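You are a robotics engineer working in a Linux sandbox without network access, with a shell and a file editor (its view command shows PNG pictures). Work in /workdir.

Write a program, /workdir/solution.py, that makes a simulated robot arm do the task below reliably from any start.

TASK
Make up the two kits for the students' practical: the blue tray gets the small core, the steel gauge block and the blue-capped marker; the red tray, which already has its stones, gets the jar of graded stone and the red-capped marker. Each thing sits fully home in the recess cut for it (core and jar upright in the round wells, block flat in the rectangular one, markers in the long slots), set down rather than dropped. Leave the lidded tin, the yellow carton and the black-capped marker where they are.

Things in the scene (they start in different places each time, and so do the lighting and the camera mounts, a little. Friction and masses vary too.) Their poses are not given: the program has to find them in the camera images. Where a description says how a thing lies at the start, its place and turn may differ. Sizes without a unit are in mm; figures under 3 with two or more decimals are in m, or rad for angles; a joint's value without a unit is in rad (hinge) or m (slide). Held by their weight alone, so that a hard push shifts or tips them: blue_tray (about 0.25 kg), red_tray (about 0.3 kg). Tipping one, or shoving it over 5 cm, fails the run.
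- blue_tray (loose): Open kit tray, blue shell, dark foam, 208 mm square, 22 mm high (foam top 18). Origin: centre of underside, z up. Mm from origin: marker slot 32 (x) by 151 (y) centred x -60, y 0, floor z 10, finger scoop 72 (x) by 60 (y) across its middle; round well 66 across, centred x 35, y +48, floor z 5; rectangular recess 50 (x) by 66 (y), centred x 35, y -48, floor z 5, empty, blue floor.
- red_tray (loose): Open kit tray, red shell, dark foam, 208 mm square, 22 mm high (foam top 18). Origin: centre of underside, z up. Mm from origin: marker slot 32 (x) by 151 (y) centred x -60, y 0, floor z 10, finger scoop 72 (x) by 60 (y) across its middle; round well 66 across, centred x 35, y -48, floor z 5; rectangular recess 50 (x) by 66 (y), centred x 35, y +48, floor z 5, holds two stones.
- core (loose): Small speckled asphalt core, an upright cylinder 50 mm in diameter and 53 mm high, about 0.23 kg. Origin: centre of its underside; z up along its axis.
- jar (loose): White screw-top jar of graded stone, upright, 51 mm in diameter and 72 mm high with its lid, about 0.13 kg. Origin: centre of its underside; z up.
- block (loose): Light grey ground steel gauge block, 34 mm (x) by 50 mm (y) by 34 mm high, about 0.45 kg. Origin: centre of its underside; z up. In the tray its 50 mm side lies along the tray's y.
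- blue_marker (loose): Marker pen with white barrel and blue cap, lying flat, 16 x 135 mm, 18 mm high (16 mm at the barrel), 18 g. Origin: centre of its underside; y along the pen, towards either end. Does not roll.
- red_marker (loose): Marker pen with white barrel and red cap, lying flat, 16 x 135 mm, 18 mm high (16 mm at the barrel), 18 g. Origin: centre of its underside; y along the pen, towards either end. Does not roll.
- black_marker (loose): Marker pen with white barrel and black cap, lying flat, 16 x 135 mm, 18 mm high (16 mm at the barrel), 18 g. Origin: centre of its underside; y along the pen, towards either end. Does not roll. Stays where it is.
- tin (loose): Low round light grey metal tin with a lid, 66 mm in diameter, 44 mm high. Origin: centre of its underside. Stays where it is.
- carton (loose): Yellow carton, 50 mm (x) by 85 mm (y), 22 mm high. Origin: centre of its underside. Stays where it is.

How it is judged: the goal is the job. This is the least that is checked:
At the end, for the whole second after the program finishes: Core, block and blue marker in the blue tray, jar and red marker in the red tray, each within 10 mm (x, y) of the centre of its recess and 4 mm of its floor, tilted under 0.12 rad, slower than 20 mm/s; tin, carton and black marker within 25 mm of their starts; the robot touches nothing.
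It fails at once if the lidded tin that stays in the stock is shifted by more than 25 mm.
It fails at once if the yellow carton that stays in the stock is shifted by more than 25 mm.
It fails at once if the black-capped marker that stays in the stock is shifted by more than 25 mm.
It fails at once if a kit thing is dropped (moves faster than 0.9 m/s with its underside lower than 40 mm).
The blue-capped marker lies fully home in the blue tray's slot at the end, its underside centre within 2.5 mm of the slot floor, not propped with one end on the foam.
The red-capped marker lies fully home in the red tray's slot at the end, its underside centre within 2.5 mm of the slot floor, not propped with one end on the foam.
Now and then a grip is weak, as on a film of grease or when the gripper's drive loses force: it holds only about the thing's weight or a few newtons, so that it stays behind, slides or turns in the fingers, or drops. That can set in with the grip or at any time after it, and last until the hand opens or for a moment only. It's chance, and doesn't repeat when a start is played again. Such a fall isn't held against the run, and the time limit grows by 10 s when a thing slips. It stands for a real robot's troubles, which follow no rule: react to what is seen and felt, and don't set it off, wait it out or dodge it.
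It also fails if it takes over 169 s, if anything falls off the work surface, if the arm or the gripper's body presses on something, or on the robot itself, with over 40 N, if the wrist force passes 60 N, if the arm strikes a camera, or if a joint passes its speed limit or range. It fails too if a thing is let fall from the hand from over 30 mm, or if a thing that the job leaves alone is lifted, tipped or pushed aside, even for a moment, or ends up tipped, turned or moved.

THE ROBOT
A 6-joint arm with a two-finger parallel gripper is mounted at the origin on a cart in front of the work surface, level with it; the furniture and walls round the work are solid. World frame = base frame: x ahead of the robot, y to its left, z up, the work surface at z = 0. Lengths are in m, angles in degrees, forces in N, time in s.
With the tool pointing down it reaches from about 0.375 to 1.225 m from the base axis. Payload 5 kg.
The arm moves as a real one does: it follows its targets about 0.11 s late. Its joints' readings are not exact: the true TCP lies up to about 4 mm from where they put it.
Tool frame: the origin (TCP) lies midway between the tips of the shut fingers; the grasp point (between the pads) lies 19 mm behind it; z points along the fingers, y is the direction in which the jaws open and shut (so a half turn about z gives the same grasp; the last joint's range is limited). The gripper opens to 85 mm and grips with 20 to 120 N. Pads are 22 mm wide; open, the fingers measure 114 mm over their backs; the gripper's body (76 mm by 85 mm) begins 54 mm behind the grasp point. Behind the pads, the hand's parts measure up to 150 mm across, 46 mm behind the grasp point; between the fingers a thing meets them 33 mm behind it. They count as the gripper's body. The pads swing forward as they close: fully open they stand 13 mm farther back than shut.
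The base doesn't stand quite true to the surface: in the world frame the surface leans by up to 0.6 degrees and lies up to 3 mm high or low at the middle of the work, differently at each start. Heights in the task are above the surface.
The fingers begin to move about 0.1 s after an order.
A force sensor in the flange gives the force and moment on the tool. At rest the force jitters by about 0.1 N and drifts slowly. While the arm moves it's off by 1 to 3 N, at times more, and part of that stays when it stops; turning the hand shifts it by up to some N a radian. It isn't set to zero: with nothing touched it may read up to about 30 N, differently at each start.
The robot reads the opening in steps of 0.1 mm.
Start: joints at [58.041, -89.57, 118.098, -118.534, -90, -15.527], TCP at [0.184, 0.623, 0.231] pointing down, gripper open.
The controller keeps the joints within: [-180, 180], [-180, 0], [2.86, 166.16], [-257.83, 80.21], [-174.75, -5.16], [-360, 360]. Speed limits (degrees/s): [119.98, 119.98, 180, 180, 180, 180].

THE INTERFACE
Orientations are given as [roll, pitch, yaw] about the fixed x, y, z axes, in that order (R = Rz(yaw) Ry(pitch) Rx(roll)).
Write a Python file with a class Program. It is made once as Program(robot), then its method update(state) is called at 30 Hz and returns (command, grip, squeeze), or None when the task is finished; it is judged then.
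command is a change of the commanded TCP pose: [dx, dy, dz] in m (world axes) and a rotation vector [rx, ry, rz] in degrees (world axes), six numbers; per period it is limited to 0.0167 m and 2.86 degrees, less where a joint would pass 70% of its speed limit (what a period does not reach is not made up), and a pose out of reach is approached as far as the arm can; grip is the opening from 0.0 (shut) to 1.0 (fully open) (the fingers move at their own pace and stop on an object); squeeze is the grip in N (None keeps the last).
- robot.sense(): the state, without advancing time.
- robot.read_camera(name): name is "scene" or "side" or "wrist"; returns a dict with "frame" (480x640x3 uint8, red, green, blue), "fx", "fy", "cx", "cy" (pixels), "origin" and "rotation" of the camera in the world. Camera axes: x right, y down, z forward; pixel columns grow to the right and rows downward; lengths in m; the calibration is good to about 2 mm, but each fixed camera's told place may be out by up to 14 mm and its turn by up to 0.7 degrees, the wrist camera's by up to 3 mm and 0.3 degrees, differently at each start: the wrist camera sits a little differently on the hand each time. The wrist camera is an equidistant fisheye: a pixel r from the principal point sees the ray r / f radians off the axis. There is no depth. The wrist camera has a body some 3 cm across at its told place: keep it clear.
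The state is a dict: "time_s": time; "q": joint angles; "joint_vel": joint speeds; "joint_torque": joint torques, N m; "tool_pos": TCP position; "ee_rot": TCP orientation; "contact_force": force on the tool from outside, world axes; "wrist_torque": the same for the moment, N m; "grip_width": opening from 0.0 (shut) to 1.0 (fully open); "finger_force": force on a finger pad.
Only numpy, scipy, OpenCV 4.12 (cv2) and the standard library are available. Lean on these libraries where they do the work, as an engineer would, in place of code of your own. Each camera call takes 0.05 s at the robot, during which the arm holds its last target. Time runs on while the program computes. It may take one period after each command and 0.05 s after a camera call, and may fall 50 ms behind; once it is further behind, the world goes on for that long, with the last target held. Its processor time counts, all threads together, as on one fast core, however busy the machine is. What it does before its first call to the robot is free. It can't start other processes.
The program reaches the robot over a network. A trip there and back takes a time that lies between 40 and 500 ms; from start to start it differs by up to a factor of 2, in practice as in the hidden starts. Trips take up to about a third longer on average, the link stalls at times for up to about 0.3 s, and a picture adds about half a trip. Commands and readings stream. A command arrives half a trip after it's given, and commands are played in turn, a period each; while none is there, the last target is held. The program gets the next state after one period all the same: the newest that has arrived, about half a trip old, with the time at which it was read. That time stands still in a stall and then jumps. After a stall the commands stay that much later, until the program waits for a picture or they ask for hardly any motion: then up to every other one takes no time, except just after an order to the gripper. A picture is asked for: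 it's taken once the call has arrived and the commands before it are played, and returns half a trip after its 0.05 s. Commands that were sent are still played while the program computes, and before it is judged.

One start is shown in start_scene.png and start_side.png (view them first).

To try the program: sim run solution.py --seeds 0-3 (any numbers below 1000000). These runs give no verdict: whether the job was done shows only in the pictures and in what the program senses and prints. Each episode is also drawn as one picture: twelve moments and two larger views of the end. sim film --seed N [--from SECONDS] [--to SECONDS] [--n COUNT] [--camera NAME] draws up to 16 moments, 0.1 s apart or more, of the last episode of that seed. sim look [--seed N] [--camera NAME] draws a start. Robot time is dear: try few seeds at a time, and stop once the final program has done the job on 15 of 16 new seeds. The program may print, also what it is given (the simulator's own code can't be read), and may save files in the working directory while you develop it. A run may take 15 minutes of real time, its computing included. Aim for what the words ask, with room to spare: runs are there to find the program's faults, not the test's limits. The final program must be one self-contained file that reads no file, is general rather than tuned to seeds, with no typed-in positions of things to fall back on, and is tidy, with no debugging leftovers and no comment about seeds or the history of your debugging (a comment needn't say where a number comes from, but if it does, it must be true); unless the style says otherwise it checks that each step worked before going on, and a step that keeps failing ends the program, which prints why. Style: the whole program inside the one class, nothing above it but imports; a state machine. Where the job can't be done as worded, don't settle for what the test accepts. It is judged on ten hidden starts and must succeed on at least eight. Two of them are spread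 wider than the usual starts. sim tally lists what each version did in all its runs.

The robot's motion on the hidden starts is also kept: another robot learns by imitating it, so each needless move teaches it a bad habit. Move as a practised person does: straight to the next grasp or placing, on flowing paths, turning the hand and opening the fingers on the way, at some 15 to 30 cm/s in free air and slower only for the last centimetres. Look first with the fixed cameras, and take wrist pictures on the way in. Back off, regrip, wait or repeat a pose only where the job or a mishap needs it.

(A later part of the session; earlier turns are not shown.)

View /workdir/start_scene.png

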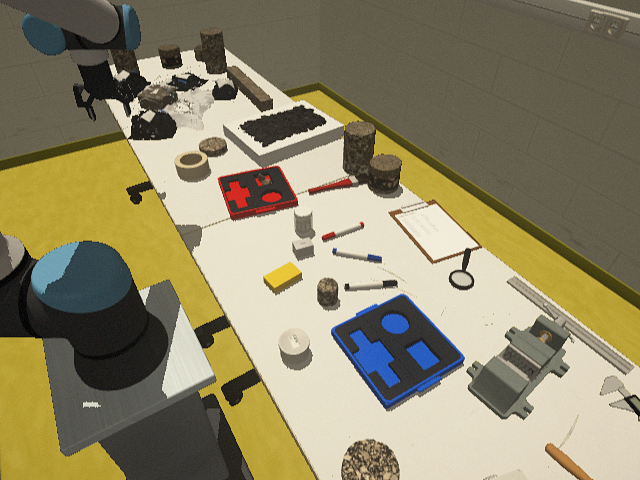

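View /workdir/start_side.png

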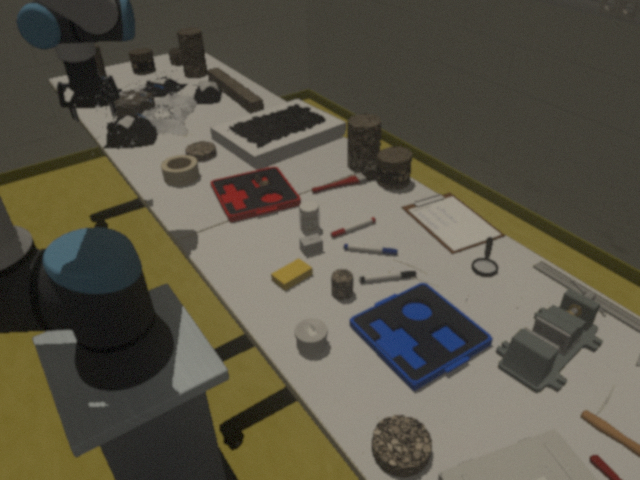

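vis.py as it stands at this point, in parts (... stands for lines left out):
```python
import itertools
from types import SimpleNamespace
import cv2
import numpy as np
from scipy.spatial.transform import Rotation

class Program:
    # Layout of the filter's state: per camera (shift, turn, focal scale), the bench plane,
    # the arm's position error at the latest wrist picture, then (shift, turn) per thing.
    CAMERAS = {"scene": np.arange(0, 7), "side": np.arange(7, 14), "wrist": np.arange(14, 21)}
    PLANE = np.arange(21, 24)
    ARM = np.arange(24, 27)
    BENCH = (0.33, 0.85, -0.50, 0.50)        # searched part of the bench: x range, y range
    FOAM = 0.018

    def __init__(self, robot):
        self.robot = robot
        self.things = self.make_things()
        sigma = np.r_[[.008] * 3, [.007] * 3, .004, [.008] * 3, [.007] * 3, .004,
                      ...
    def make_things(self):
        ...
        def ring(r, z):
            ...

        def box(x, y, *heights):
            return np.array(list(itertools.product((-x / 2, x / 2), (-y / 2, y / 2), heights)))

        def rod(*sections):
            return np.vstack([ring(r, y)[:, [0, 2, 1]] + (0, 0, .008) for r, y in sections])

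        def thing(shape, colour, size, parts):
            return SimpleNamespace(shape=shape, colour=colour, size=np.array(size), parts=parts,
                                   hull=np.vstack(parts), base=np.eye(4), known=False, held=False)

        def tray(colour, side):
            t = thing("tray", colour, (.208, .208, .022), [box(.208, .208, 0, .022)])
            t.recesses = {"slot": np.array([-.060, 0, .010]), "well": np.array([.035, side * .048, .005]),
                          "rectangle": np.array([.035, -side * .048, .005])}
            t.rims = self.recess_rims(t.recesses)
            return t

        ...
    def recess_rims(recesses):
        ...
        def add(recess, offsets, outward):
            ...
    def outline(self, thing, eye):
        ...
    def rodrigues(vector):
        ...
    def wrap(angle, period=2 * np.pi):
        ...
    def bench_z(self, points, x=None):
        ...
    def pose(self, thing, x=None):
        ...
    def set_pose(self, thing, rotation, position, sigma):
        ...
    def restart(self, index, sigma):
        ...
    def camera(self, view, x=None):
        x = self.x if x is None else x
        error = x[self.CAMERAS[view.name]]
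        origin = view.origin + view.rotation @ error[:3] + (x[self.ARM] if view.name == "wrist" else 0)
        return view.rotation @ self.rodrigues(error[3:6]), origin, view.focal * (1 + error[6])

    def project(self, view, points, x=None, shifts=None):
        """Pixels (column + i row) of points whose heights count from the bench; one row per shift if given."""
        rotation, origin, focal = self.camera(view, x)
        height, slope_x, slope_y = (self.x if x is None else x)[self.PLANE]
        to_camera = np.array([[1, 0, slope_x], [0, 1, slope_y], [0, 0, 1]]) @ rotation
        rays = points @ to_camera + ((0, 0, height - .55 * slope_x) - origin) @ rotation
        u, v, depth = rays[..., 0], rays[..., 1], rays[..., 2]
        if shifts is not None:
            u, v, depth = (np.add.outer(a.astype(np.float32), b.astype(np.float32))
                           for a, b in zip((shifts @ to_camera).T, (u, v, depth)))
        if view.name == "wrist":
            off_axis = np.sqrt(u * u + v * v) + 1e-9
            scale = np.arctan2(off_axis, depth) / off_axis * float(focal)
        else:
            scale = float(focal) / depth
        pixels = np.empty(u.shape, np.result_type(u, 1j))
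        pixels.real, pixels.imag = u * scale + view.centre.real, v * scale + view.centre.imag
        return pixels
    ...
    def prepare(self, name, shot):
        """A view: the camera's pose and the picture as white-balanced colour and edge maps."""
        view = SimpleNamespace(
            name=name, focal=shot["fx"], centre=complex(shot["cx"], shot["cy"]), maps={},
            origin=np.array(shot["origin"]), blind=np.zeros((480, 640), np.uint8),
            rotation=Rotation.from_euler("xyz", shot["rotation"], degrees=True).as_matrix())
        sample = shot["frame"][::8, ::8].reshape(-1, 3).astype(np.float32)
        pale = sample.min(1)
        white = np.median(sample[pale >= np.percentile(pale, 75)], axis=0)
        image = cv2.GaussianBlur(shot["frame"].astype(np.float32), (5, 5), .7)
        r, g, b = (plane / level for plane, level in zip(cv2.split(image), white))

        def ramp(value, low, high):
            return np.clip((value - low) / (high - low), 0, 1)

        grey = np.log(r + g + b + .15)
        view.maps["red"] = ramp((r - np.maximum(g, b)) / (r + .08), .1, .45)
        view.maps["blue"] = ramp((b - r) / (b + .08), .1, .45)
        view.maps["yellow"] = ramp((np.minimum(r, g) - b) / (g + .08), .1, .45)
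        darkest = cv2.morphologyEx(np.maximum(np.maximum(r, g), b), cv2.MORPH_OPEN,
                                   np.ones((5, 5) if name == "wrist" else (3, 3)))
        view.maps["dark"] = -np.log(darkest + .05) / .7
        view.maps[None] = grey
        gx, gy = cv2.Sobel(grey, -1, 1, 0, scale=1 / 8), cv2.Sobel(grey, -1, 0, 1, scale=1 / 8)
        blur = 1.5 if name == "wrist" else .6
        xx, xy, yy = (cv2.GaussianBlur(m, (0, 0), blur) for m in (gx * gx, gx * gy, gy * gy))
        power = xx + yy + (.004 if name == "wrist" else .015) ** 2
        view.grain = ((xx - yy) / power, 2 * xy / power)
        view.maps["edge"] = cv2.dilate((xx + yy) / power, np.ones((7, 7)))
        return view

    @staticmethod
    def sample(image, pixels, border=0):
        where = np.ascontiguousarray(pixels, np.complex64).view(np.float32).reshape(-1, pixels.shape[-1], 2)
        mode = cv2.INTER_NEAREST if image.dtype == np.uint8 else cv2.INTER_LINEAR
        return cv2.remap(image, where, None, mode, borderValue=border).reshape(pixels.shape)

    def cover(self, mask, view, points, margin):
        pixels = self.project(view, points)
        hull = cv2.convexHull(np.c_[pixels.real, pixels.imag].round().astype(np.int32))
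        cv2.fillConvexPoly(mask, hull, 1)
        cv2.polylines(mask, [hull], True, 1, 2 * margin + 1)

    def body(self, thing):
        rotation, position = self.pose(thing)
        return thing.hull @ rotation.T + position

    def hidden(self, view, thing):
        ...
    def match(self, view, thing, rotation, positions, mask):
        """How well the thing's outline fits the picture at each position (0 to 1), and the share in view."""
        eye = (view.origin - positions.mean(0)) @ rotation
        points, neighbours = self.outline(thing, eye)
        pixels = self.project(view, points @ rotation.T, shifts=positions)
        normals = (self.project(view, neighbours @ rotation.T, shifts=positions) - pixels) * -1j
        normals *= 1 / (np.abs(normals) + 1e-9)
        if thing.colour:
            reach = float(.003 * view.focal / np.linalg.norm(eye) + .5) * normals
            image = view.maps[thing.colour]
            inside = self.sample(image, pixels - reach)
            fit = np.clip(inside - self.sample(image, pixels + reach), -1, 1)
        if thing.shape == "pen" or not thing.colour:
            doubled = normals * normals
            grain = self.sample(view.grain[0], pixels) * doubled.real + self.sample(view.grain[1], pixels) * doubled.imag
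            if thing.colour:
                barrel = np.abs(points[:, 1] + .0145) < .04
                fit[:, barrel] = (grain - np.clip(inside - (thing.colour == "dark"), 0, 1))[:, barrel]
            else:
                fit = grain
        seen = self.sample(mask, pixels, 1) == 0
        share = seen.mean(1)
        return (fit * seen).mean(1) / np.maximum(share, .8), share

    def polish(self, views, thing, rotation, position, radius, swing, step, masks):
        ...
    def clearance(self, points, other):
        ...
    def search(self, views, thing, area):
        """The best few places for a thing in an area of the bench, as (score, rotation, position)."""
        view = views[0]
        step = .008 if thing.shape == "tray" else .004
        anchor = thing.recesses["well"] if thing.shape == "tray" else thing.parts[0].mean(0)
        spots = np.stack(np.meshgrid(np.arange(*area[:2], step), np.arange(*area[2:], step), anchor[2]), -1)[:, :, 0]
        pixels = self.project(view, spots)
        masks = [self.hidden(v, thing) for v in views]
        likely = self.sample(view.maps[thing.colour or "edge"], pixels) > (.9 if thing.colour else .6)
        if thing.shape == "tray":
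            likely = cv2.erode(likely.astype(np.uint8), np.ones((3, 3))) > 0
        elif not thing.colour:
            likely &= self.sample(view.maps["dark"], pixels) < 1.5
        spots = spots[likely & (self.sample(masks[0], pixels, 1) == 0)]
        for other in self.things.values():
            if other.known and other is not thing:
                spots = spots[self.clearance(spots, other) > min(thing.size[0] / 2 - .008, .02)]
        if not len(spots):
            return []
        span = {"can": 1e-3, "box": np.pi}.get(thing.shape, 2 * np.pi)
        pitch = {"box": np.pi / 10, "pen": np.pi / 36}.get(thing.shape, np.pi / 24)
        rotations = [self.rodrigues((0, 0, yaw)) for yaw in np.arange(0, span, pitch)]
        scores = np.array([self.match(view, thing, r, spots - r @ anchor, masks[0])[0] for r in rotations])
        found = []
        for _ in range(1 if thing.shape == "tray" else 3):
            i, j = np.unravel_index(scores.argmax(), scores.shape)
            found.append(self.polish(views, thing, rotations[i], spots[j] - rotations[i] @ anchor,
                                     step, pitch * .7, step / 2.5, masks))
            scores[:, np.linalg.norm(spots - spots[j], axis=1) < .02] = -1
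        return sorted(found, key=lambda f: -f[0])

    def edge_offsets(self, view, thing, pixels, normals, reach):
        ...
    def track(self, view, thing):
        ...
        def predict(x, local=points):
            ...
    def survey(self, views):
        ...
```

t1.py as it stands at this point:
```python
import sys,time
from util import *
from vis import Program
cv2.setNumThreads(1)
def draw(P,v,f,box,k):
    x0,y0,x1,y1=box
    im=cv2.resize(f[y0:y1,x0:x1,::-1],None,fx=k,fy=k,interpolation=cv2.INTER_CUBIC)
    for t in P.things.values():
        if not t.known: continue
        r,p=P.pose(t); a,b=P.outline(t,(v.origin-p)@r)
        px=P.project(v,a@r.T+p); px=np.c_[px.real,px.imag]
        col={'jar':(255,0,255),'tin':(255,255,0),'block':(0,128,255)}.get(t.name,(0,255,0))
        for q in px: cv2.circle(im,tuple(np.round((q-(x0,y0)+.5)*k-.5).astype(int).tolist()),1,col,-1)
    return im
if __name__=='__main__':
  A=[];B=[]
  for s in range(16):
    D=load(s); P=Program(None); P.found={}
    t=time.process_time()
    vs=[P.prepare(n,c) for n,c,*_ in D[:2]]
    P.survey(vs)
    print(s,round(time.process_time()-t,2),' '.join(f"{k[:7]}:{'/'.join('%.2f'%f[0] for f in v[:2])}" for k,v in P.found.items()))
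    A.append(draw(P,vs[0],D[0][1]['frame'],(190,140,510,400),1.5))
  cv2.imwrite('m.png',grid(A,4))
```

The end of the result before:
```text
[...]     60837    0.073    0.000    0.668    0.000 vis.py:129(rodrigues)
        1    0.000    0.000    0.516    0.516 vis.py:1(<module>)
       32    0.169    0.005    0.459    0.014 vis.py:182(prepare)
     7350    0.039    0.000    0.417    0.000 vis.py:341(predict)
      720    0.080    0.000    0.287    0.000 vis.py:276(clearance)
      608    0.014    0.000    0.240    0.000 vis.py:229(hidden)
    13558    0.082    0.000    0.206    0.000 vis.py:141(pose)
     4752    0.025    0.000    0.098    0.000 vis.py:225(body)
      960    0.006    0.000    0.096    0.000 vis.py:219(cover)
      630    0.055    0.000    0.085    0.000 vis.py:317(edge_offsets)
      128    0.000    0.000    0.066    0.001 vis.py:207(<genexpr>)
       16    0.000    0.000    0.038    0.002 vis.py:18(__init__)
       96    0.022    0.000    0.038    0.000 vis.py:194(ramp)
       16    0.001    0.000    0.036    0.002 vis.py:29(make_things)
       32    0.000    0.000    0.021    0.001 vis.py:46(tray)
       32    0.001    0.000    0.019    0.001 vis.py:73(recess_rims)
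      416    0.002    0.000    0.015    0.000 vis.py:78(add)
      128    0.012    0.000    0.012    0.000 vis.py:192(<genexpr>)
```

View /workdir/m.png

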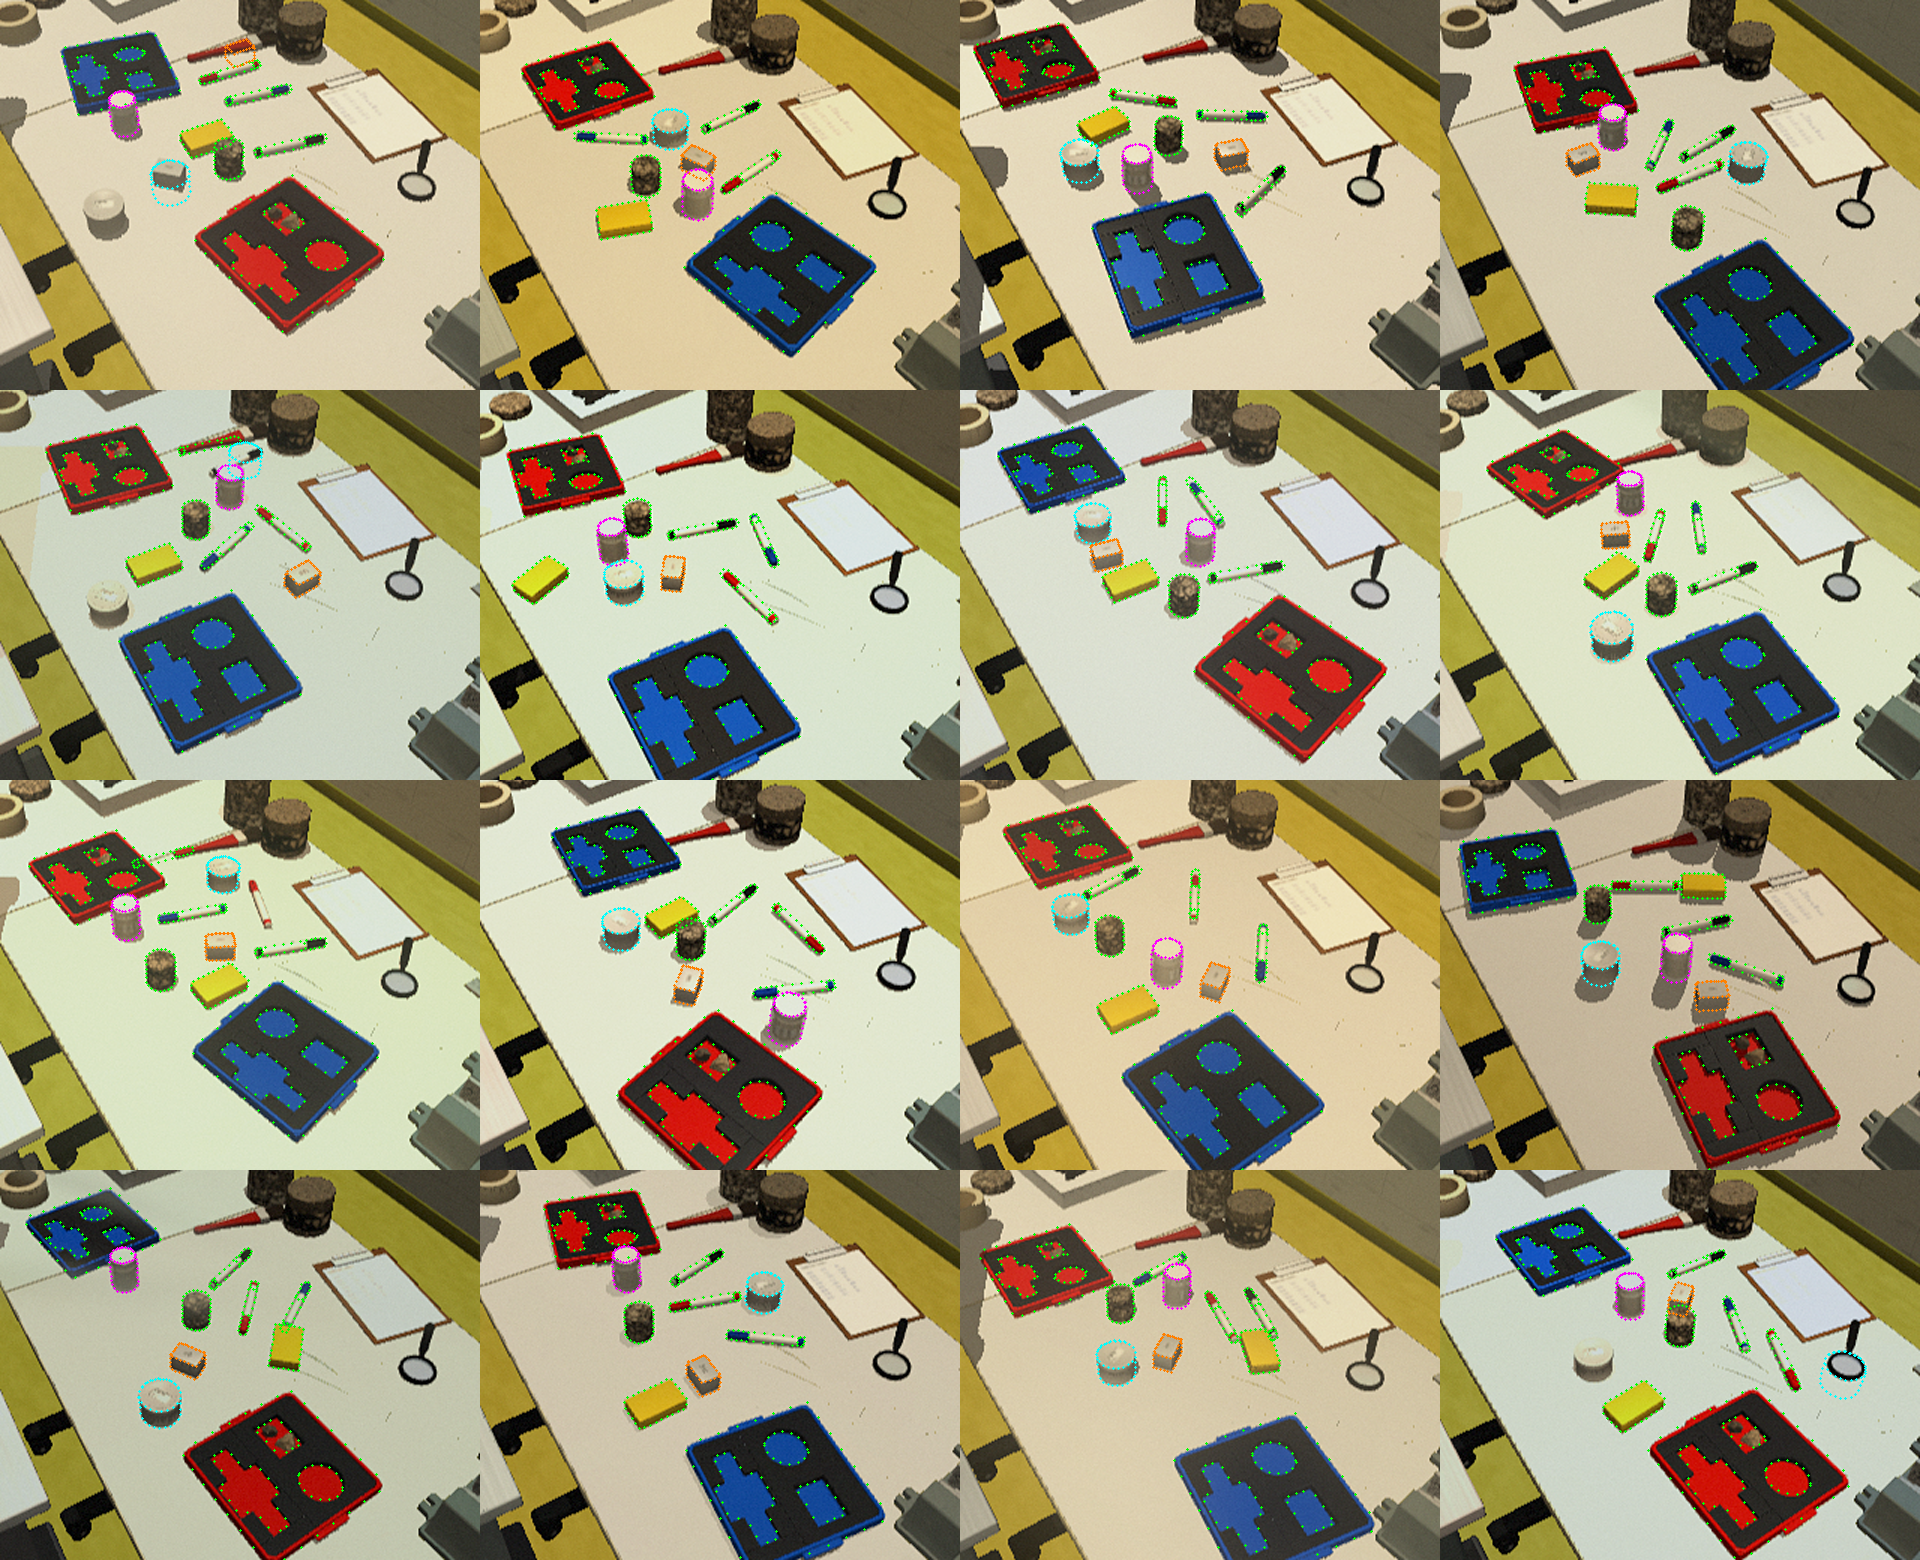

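```bash
cd /workdir; python3 - <<'E'
s=open('vis.py').read()
def rep(a,b,new):
    global s
    i=s.index(a); j=s.index(b,i); s=s[:i]+new+s[j:]
s=s.replace("BENCH = (0.33, 0.85,","BENCH = (0.28, 0.85,")
s=s.replace("""        view.maps[None] = grey
""","""        view.maps["ink"] = np.maximum.reduce([view.maps["red"], view.maps["blue"], view.maps["yellow"],
                                              ramp(view.maps["dark"], 1.2, 1.8)])
        view.maps[None] = grey
""")
s=s.replace("""                fit[:, barrel] = (grain - np.clip(inside - (thing.colour == "dark"), 0, 1))[:, barrel]""","""                fit[:, barrel] = grain[:, barrel]""")
s=s.replace("""        return (fit * seen).mean(1) / np.maximum(share, .8), share
""","""        score = (fit * seen).mean(1) / np.maximum(share, .85)
        if len(thing.white):
            pixels = self.project(view, thing.white @ rotation.T, shifts=positions)
            score -= (self.sample(view.maps["ink"], pixels) * (self.sample(mask, pixels, 1) == 0)).mean(1)
        return score, share
""")
s=s.replace("""        def thing(shape, colour, size, parts):
            return SimpleNamespace(shape=shape, colour=colour, size=np.array(size), parts=parts,
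""","""        def thing(shape, colour, size, parts):
            white = np.zeros((0, 3)) if colour else np.vstack([ring(.013, size[2])[::8], (0, 0, size[2] / 2)])
            if shape == "pen":
                white = np.array([(0, y, .010) for y in (-.047, -.025, 0, .012, .020)])
            return SimpleNamespace(shape=shape, colour=colour, size=np.array(size), parts=parts, white=white,
""")
s=s.replace("""        return view

    @static""","""        return view

    @staticmethod
    def pad_setback(opening):
        \"\"\"How far the fingertips stand behind the TCP at an opening.\"\"\"
        return .0567 - np.sqrt(.0567 ** 2 - (opening / 2 - .0055) ** 2)

    def hand_parts(self, opening):
        \"\"\"Convex vertex clouds that enclose the hand (tool frame).\"\"\"
        def layer(x, inner, outer, z):
            return np.array(list(itertools.product((-x, x), (inner, outer), [z])))

        half, tip = opening / 2, -self.pad_setback(opening)
        pad = np.vstack([layer(.011, half, half + .008, tip), layer(.011, half, half + .015, tip - .038)])
        links = np.vstack([layer(.018, half, half + .030, tip - .038), layer(.020, 0, .075, -.075),
                           layer(.020, 0, .070, -.110)])
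        palm = np.vstack([layer(.038, -.043, .043, -.073), layer(.038, -.043, .043, -.125)])
        return [pad, links, pad * (1, -1, 1), links * (1, -1, 1), palm]

    @static""")
s=s.replace("""        found = []
        for _ in range(1 if""","""        found = []
        for _ in range(1 if""")
s=s.replace("""        return sorted(found, key=lambda f: -f[0])""","""        others = [o for o in self.things.values() if o.known and o is not thing]
        found = [f for f in found if all(self.clearance(thing.hull @ f[1].T + f[2], o).min() > -.008 for o in others)]
        return sorted(found, key=lambda f: -f[0])""")
open('vis.py','w').write(s)
E
cat > t2.py <<'E'
from t1 import *
np.set_printoptions(precision=1,suppress=True,linewidth=200)
A=[];B=[];acc={}
for s in range(16):
    D=load(s); P=Program(None); P.found={}
    vs=[P.prepare(n,c) for n,c,*_ in D[:2]]
    P.survey(vs)
    print(s,' '.join(f"{k[:7]}:{'/'.join('%.2f'%f[0] for f in v[:2])}" for k,v in P.found.items()))
    for n,c,st,p,R in D[2:]:
        t0=time.process_time()
        v=P.prepare(n,c); P.restart(P.ARM,[.0007]*3)
        pt=v.origin-R@np.array([.0775,.002,-.143])
        for part in P.hand_parts(.085):
            w=part@R.T+pt; w[:,2]-=P.bench_z(w); P.cover(v.blind,v,w,5)
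        out=''
        for t in P.things.values():
            if not t.known: continue
            p0=P.pose(t)[1]
            sc=P.track(v,t)
            if sc is not None: out+=f" {t.name[:6]} {sc:.2f}"+(f"/{P.dbg[0]:.1f}/{np.linalg.norm(P.pose(t)[1]-p0)*1e3:.1f}" if sc else '')
            if sc: acc.setdefault(t.name,[]).append((P.dbg[4],P.dbg[5]))
        print('    %.2f'%(time.process_time()-t0),out)
        f=c['frame'].copy(); f[v.blind>0,2]+=60
        B.append(draw(P,v,f,(0,0,640,480),1))
    print('    wrist',P.x[14:21]*1e3,'plane',P.x[21:24]*1e3,'scene',P.x[:7]*1e3, np.array([P.pose(t)[1][:2] for t in P.things.values()]).ravel()[:4]*1e3)
    A.append(draw(P,vs[0],D[0][1]['frame'],(190,140,510,400),1.5))
cv2.imwrite('m.png',grid(A,4)); cv2.imwrite('m2.png',grid(B[2:14],3))
for k,v in acc.items():
    o=np.array([a for a,b in v]);w=np.array([b for a,b in v]); print(k,(np.clip(o,-2,2)*w).sum(0)/(w.sum(0)+1e-9))
E
export OMP_NUM_THREADS=1 OPENBLAS_NUM_THREADS=1; python3 t2.py
```

View /workdir/m2.png

```text
0 blue_tr:0.66 red_tra:0.80 carton:0.72/0.41 blue_ma:0.67/0.28 red_mar:0.73/0.46 core:0.82/0.53 black_m:0.88 jar:0.82/0.38 tin:0.73/0.50 block:0.77/0.53
    0.12  blue_t 0.93/1.1/10.7 red_tr 0.70/1.1/2.9 carton 0.90/0.3/0.9 blue_m 0.90/0.8/1.9 core 0.95/1.4/0.5 black_ 0.97/1.3/1.6 jar 0.65/1.3/0.5
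    0.09  red_tr 0.92/1.2/1.3 blue_m 0.94/1.4/0.8 red_ma 0.92/0.7/1.2 core 0.95/1.2/0.2 black_ 0.97/1.4/0.1
    wrist [-1.7 -0.8  0.3  1.7 -3.   3.8  2.2] plane [ 1.  -1.7  8. ] scene [  4.    2.1   3.4  -3.4  -0.7 -11.8   0.9] [ 497.2  327.7  519.2 -230.6]
1 blue_tr:0.83 red_tra:0.77 carton:0.91/0.47 blue_ma:0.73/0.38 red_mar:0.72/0.33 core:0.87/0.49 black_m:0.75/0.46 jar:0.69/0.30 tin:0.65/0.29 block:0.62/0.46
    0.12  blue_t 0.77/1.1/0.9 red_tr 0.90/1.1/3.9 blue_m 0.80/1.6/0.7 red_ma 0.79/1.6/0.9 black_ 0.95/1.0/5.6 tin 0.82/0.8/3.1 block 0.85/0.4/2.5
    0.05  blue_t 0.66/1.3/1.0 red_ma 0.90/1.7/0.2 black_ 0.97/0.9/0.2 jar 0.71/1.3/1.3 block 0.84/0.6/0.1
    wrist [ 1.5 -0.4  0.5  0.8 -1.   1.5  2.3] plane [ 0.1 -2.1 -0.7] scene [-1.  -1.7 -2.7 -3.5  0.8 -4.  -0.9] [ 548.7 -251.1  491.9  326.2]
2 blue_tr:0.88 red_tra:0.75 carton:0.85/0.51 blue_ma:0.80/0.43 red_mar:0.84/0.61 core:0.83/0.57 black_m:0.79 jar:0.56/0.48 tin:0.65/0.45 block:0.66/0.41
    0.08  red_tr 0.76/1.5/13.2 carton 0.90/0.4/3.3 blue_m 0.96/1.7/1.9 red_ma 0.99/1.0/1.4 core 0.83/0.9/1.5 black_ 0.98/1.3/1.2 block 0.82/0.6/1.9
    0.05  blue_t 0.79/1.2/1.3 blue_m 0.98/1.4/1.3 core 0.75/0.5/0.8 black_ 0.97/1.6/0.6 block 0.88/0.4/0.4
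    wrist [-3.4 -1.1 -0.7  2.4 -2.9  0.9 -1. ] plane [-1.9  0.2  7. ] scene [ 9.2 -1.3 -6.8 -5.6  3.3 -4.9 -2.1] [ 420.4 -197.   433.7  391.3]
3 blue_tr:0.83 red_tra:0.77 carton:0.82/0.42 blue_ma:0.51/0.30 red_mar:0.71/0.36 core:0.88/0.56 black_m:0.78/0.65 jar:0.86/0.32 tin:0.75/0.41 block:0.74/0.47
    0.11  blue_t 0.68/1.1/4.3 red_tr 0.92/0.9/4.4 blue_m 0.89/1.4/0.4 red_ma 0.97/1.0/1.7 core 0.61/1.2/0.6 black_ 0.97/1.2/2.9 jar 0.57/1.0/1.9 tin 0.88/0.9/1.4
    0.08  blue_t 0.51/1.2/0.4 blue_m 0.93/1.5/0.4 red_ma 0.88/1.0/0.2 core 0.94/1.3/0.3 black_ 0.92/1.4/0.0 tin 0.85/1.0/0.7
    wrist [-0.5  0.8  0.8 -1.4 -1.4  1.7  2.3] plane [-0.2  3.4 -1.7] scene [ 3.8 -2.5 -3.9  0.9  1.3  0.  -1.7] [ 503.9 -323.5  502.3  294. ]
4 blue_tr:0.86 red_tra:0.80 carton:0.82/0.43 blue_ma:0.55/0.23 red_mar:0.67/0.39 core:0.83/0.45 black_m:0.59/0.53 jar:0.55/0.32 tin:0.60/0.32 block:0.64/0.42
    0.12  red_tr 0.92/1.3/8.6 blue_m 0.82/1.5/4.5 red_ma 0.95/2.0/3.3 core 0.85/1.5/2.8 black_ 0.76/1.1/1.8 jar 0.79/1.5/5.4 block 0.69/0.9/1.8
    0.09  blue_t 0.60/1.4/1.0 blue_m 0.80/1.2/1.7 red_ma 0.98/1.2/1.2 black_ 0.83/1.0/0.5 jar 0.78/1.9/0.6 block 0.77/0.4/0.2
    wrist [-1.1  1.4  0.6 -1.  -1.7  0.2  0.6] plane [-0.3 -6.6 -0.6] scene [ 6.7  2.3 -3.6  0.1  5.2 -2.6 -1. ] [ 407.3 -207.5  483.6  311.3]
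5 blue_tr:0.86 red_tra:0.72 carton:0.92/0.48 blue_ma:0.57/0.30 red_mar:0.73/0.45 core:0.79/0.61 black_m:0.85/0.50 jar:0.52/0.30 tin:0.59/0.31 block:0.65/0.32
    0.11  red_tr 0.91/1.3/7.3 blue_m 0.92/1.4/2.6 red_ma 0.90/1.7/1.5 core 0.95/1.6/2.1 black_ 0.98/1.2/2.9 jar 0.81/1.3/5.1 block 0.79/0.7/0.8
    0.08  blue_t 0.63/1.2/0.4 blue_m 0.98/2.2/1.0 red_ma 0.98/2.6/1.1 black_ 0.93/1.8/0.5
    wrist [-0.9  2.2  0.8 -1.9 -0.9 -0.3  0.8] plane [-0.5  1.3  1.8] scene [ 1.3 -3.4 -5.1 -0.7  2.5  1.5 -1. ] [ 399.6 -240.5  474.5  386.5]
6 blue_tr:0.80 red_tra:0.76 carton:0.91/0.49 blue_ma:0.40/0.35 red_mar:0.65/0.38 core:0.86/0.46 black_m:0.83/0.48 jar:0.61/0.45 tin:0.61/0.51 block:0.63/0.51
    0.15  blue_t 0.89/1.3/14.4 red_tr 0.66/1.5/3.2 blue_m 0.96/1.8/12.4 red_ma 0.97/0.9/0.9 core 0.74/1.1/1.7 black_ 0.96/1.2/1.0 jar 0.83/1.5/3.2 tin 0.81/1.1/0.2 block 0.74/0.5/0.5
    0.08  red_tr 0.58/1.5/3.2 blue_m 0.86/1.3/1.0 red_ma 0.94/0.6/0.0 core 0.89/1.4/0.7 black_ 0.98/1.7/0.4 jar 0.82/1.5/0.2
    wrist [-3.2 -0.1  1.   2.1 -1.6  1.6  1.8] plane [ 1.6 -4.5  3.2] scene [ 3.9  3.  -2.8 -6.3  1.4  4.7 -1.9] [ 489.4  368.4  568.8 -287.5]
7 blue_tr:0.79 red_tra:0.68 carton:0.80/0.41 blue_ma:0.44/0.34 red_mar:0.65/0.40 core:0.86/0.59 black_m:0.80/0.57 jar:0.72/0.56 tin:0.66/0.48 block:0.66/0.58
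    0.13  blue_t 0.68/1.1/7.9 red_tr 0.90/1.3/6.9 carton 0.71/0.5/0.3 blue_m 0.97/1.2/0.5 red_ma 0.94/0.9/1.1 core 0.82/0.9/0.7 black_ 0.95/1.9/1.8 jar 0.77/1.0/1.0 block 0.75/0.4/2.7
    0.07  blue_t 0.60/1.2/3.4 blue_m 0.97/2.0/0.5 red_ma 0.94/1.1/0.6 core 0.90/1.6/0.0 black_ 0.98/1.3/1.2
    wrist [-0.6  0.6  1.4  1.4 -2.5  2.3  2.7] plane [ 0.9 -2.3  5.8] scene [  7.9  -5.5  -6.1  -3.8   0.2 -11.1  -1.7] [ 506.6 -299.4  527.6  333. ]
8 blue_tr:0.83 red_tra:0.76 carton:0.82/0.43 blue_ma:0.57/0.27 red_mar:0.55/0.38 core:0.81/0.36 black_m:0.80/0.46 jar:0.82/0.27 tin:0.59/0.41 block:0.64/0.60
    0.15  blue_t 0.74/1.2/4.3 red_tr 0.92/1.3/2.9 carton 0.82/0.8/0.9 blue_m 0.97/1.9/2.0 red_ma 0.98/0.8/5.5 black_ 0.94/1.4/2.3 jar 0.77/1.5/2.0 tin 0.72/1.4/3.7 block 0.80/1.1/2.1
    0.09  blue_t 0.83/1.2/2.2 carton 0.95/0.4/0.7 red_ma 0.92/1.2/0.5 black_ 0.95/0.9/0.2 tin 0.81/1.0/0.2 block 0.85/0.5/0.1
    wrist [-0.2 -2.  -0.4  2.5 -0.2  0.7  2.2] plane [-0.9 -5.7 -4.6] scene [-3.9  0.6 -9.  -0.2 -4.   2.2 -2.2] [ 524.4 -255.4  471.4  308.7]
9 blue_tr:0.77 red_tra:0.80 carton:0.68/0.33 blue_ma:0.54/0.26 red_mar:0.68/0.38 core:0.75/0.46 black_m:0.69/0.66 jar:0.63/0.35 tin:0.62/0.44 block:0.64/0.47
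    0.07  blue_t 0.90/1.4/13.4 carton 0.78/0.3/1.8 blue_m 0.80/1.9/1.5 red_ma 0.87/1.7/2.0 core 0.78/1.0/1.2 black_ 0.98/1.1/2.7 jar 0.68/1.5/1.5
    0.05  red_tr 0.00 blue_m 0.92/1.5/2.6 red_ma 0.86/2.1/0.5 black_ 0.97/1.1/1.2 jar 0.70/1.6/0.4
    wrist [-3.3  2.1  0.3  0.  -3.6  1.8  0.1] plane [-1.2 -4.7 -1. ] scene [10.   2.6  1.5 -4.9  1.3 -4.3 -1.2] [ 539.6  321.5  399.4 -273.7]
10 blue_tr:0.82 red_tra:0.74 carton:0.68/0.35 blue_ma:0.52/0.26 red_mar:0.49/0.42 core:0.59/0.39 black_m:0.69/0.47 jar:0.65/0.41 tin:0.63/0.44 block:0.75/0.46
    0.12  blue_t 0.41/1.5/3.2 red_tr 0.89/1.4/14.9 blue_m 0.90/1.1/2.4 red_ma 0.98/1.0/3.8 black_ 0.97/2.5/2.6 block 0.86/0.5/1.2
    0.08  blue_t 0.56/1.8/4.2 blue_m 0.99/1.4/1.2 red_ma 0.91/1.0/0.6 block 0.90/0.9/0.6
    wrist [-1.  -0.8 -0.   2.5 -0.6  2.3 -0.4] plane [ 0.4 -4.4  4.3] scene [ 3.8  2.5 -2.3 -8.6 -2.7 -6.7 -1.4] [ 440.7 -295.   510.6  364.3]
11 blue_tr:0.82 red_tra:0.84 carton:0.86/0.45 blue_ma:0.68/0.33 red_mar:0.77/0.46 core:0.74/0.57 black_m:0.69/0.63 jar:0.71/0.45 tin:0.61/0.52 block:0.65/0.59
    0.14  blue_t 0.84/1.6/12.1 red_tr 0.59/1.0/1.9 carton 0.79/0.9/3.4 blue_m 0.89/1.1/0.8 red_ma 0.98/0.9/1.4 core 0.88/1.4/1.7 black_ 0.99/1.9/1.7 jar 0.85/1.3/2.1 block 0.82/0.7/0.7
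    0.05  red_tr 0.50/1.9/4.3 carton 0.88/1.5/0.7 blue_m 0.98/1.6/0.5 black_ 0.99/1.3/0.6 jar 0.70/1.6/0.6 block 0.90/1.1/0.6
    wrist [-0.5  0.7 -0.4 -0.5 -3.7 -1.6  2.1] plane [-1.8 -2.  -5.7] scene [ 6.6 -7.1 -0.8  2.   4.6 -3.  -0.4] [ 398.6  343.   497.7 -296.9]
12 blue_tr:0.69 red_tra:0.81 carton:0.84/0.55 blue_ma:0.50/0.13 red_mar:0.64/0.45 core:0.80/0.61 black_m:0.64/0.62 jar:0.83/0.34 tin:0.70/0.40 block:0.76/0.47
    0.11  blue_t 0.98/1.3/5.2 red_tr 0.49/1.0/2.1 carton 0.90/0.8/0.3 blue_m 0.98/1.0/2.5 red_ma 0.97/1.0/0.5 core 0.91/1.5/0.9 black_ 0.97/1.4/4.8 jar 0.73/1.2/3.2
    0.07  red_tr 0.43/1.4/0.3 carton 0.91/0.3/0.6 blue_m 0.98/1.6/0.3 red_ma 0.95/1.4/0.5 black_ 0.98/1.3/0.4
    wrist [-0.2  0.9  1.5  0.5 -0.5  0.7  2.6] plane [ 1.7 -0.9 -6.5] scene [ 2.5  0.1 -6.4  3.  -2.5 -2.4 -2.4] [ 450.9  387.2  467.3 -293.2]
13 blue_tr:0.81 red_tra:0.75 carton:0.91/0.49 blue_ma:0.71/0.35 red_mar:0.76/0.35 core:0.90/0.52 black_m:0.77/0.64 jar:0.86/0.28 tin:0.73/0.37 block:0.80/0.45
    0.07  blue_t 0.56/1.2/6.3 red_tr 0.88/1.2/1.4 blue_m 0.86/1.6/1.4 red_ma 0.91/1.3/1.3 black_ 0.88/1.2/4.4 jar 0.76/1.2/1.1 tin 0.85/1.2/2.8
    0.06  blue_t 0.00 blue_m 0.96/1.5/1.1 red_ma 0.81/2.1/0.4 black_ 0.79/1.4/0.0 tin 0.83/1.3/0.3 block 0.90/0.5/1.6
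    wrist [-1.   1.6  1.1  0.3 -2.5  1.7  3.1] plane [ 0.8 -0.9 -0.9] scene [ 6.5 -1.6 -2.9 -2.9 -1.4 -3.8 -1. ] [ 482.8 -334.2  516.4  348.4]
14 blue_tr:0.79 red_tra:0.78 carton:0.82/0.38 blue_ma:0.48/0.29 red_mar:0.54/0.51 core:0.79/0.38 black_m:0.56/0.49 jar:0.57/0.43 tin:0.68/0.51 block:0.74/0.46
    0.12  blue_t 0.59/1.4/6.1 red_tr 0.90/1.2/4.7 carton 0.55/1.3/2.1 blue_m 0.68/2.1/1.3 red_ma 0.92/1.8/1.2 core 0.80/1.4/0.6 black_ 0.97/1.0/0.6 jar 0.75/1.2/2.6 block 0.83/0.4/1.5
    0.08  blue_t 0.00 carton 0.72/0.7/3.1 blue_m 0.79/1.0/0.4 red_ma 0.89/1.3/1.0 black_ 0.95/1.4/0.9 jar 0.81/1.4/0.1 block 0.84/0.4/0.5
    wrist [-2.1  1.1  0.8  0.7 -1.9 -0.8  0.8] plane [ 0.4 -1.6 -2.5] scene [ 8.7  2.1 -2.3 -7.2  3.4 -2.7 -1.6] [ 501.5 -330.7  443.8  318.5]
15 blue_tr:0.74 red_tra:0.77 carton:0.90/0.46 blue_ma:0.47/0.32 red_mar:0.66/0.34 core:0.76/0.59 black_m:0.74/0.59 jar:0.60/0.41 tin:0.53/0.43 block:0.46/0.46
    0.06  blue_t 0.90/1.5/3.9 red_tr 0.65/1.2/4.3 blue_m 0.91/1.5/1.7 red_ma 0.81/1.1/0.5 core 0.80/1.1/0.7 jar 0.74/1.3/5.2
    0.07  red_tr 0.43/1.7/2.4 carton 0.58/0.7/1.5 blue_m 0.91/1.2/0.0 core 0.72/1.5/0.7 black_ 0.86/2.6/2.6
    wrist [ 1.3  0.2  0.7  0.1 -2.   2.9  1.8] plane [-0.1  5.2  4.3] scene [ 3.4 -8.3 -0.1 -4.2 -3.  -7.9 -0.7] [ 519.3  307.   506.9 -310.6]
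blue_tray [-0.2  0.   0.2  0.4  0.2 -0.2 -0.4 -0.3 -0.6 -0.3 -0.1  0.  -0.4 -0.5 -0.7 -0.7  0.1  1.   0.1 -0.7 -0.7 -0.7 -0.6 -0.1  0.  -0.1 -0.2 -0.6  0.6  1.1  1.2  1.1  1.1  0.8  0.7  0.5  0.7  0.5  0.8
  0.9  1.   1.   1.   0.8  1.1  1.   0.9  0.9  1.   0.9  1.7  1.7  1.5  1.4  1.5  1.5  1.5  1.2  1.2  1.5  1.2  1.   1.2  1.1  1.2  1.1  1.1  0.8  0.8  0.9  0.9  1.   0.9  1.   0.8  0.8  0.7  0.9]
red_tray [-0.3  0.  -0.1  0.   0.  -0.  -0.2 -0.1 -0.   0.2  0.3 -0.2 -0.1 -0.1 -0.4 -0.4 -0.2 -0.1  0.  -0.3 -0.3 -0.5 -0.3  0.3  0.7 -0.  -0.  -0.6  0.6  0.6  0.8  0.7  0.9  0.9  1.   0.4  1.1  1.2  1.1
  1.3  1.4  1.4  1.4  0.9  1.5  1.5  1.4  1.3  1.3  0.8  1.8  1.7  1.6  1.5  1.7  1.8  1.7  1.6  1.5  1.7  1.6  0.7  0.9  0.9  1.4  1.   1.1  1.   1.   0.9  0.9  0.9  0.9  0.8  1.   1.   0.8  0.9]
carton [-0.6 -0.6 -0.6 -0.7 -0.6 -0.6 -0.7 -0.6 -0.4 -0.4 -0.4 -0.5 -0.5 -0.6 -0.4 -0.4 -0.5 -0.5 -0.5 -0.4 -0.4 -0.4 -0.3 -0.2 -0.2 -0.3 -0.2 -0.6]
blue_marker [-0.5 -0.6 -1.1 -1.2 -1.2 -1.  -0.9 -0.8 -0.7 -0.9 -0.7 -0.9 -0.2 -0.9 -0.9 -0.8 -0.5 -0.6 -0.  -0.1  0.   0.   0.   0.   0.   0.   0.   0.   0.   0. ]
core [ 0.3 -0.1 -0.1 -0.1 -0.1 -0.6 -0.8 -0.9 -0.8 -1.2 -1.5 -1.8 -1.9 -1.6 -1.7 -1.5 -1.  -1.  -0.9 -0.6 -0.7 -0.6 -0.2 -0.1 -0.4 -0.2 -0.2  0.1]
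black_marker [-0.8 -0.8 -0.6 -0.6 -0.8 -0.5 -0.9 -1.  -1.2 -1.3 -1.  -1.1 -0.7 -0.8 -0.4 -0.3  0.1  0.3 -0.3 -0.4  0.   0.   0.   0.   0.   0.   0.   0.   0.   0. ]
jar [ 0.9  0.6  0.2  0.5  0.6  0.5  0.2  0.1 -0.1 -1.  -0.4 -0.9 -0.7 -0.5 -0.6 -0.3 -0.1  0.3  0.3  0.3  0.3  0.4  0.7  0.9  0.7  1.   0.7  1.2  1.4  1.2  1.1  0.8  0.3  0.1  0.1  0.1 -0.2 -0.1  0.2
  0.9  0.8  0.5  1.4  1.2  1.4  1.7  1.3  1.8]
red_marker [-0.4 -0.3 -0.7 -0.6 -0.7 -1.2 -1.2 -1.2 -1.  -0.9 -1.  -0.5  0.  -0.7 -0.5 -0.6 -0.3 -0.2 -0.4  0.1  0.   0.   0.   0.   0.   0.   0.   0.   0.   0. ]
tin [-0.2 -0.  -0.5 -0.6 -0.8 -0.6 -0.6 -0.6 -0.8 -0.8 -0.3 -0.9 -0.8 -0.9 -0.8 -0.6 -0.5 -0.7 -0.3  0.3 -0.2  0.   0.4  0.2 -0.1  0.3  0.   0.1  0.1  0.4  0.4  0.4 -0.   0.2  0.2 -0.   0.5  0.3  0.5
  0.5  0.4  0.5  0.4  0.3 -0.1  0.7  0.6  0.8]
block [-0.1 -0.   0.  -0.  -0.1 -0.1 -0.1 -0.  -0.   0.2 -0.   0.  -0.1 -0.2  0.2 -0.1 -0.1 -0.2 -0.3 -0.3 -0.3 -0.2 -0.2 -0.2 -0.2 -0.4 -0.4 -0.4  0.1  0.2  0.1 -0.   0.1  0.   0.   0.2  0.1  0.2 -0.3
 -0.1 -0.4 -0.2  0.1  0.2  0.2  0.1 -0.2 -0.1]
```

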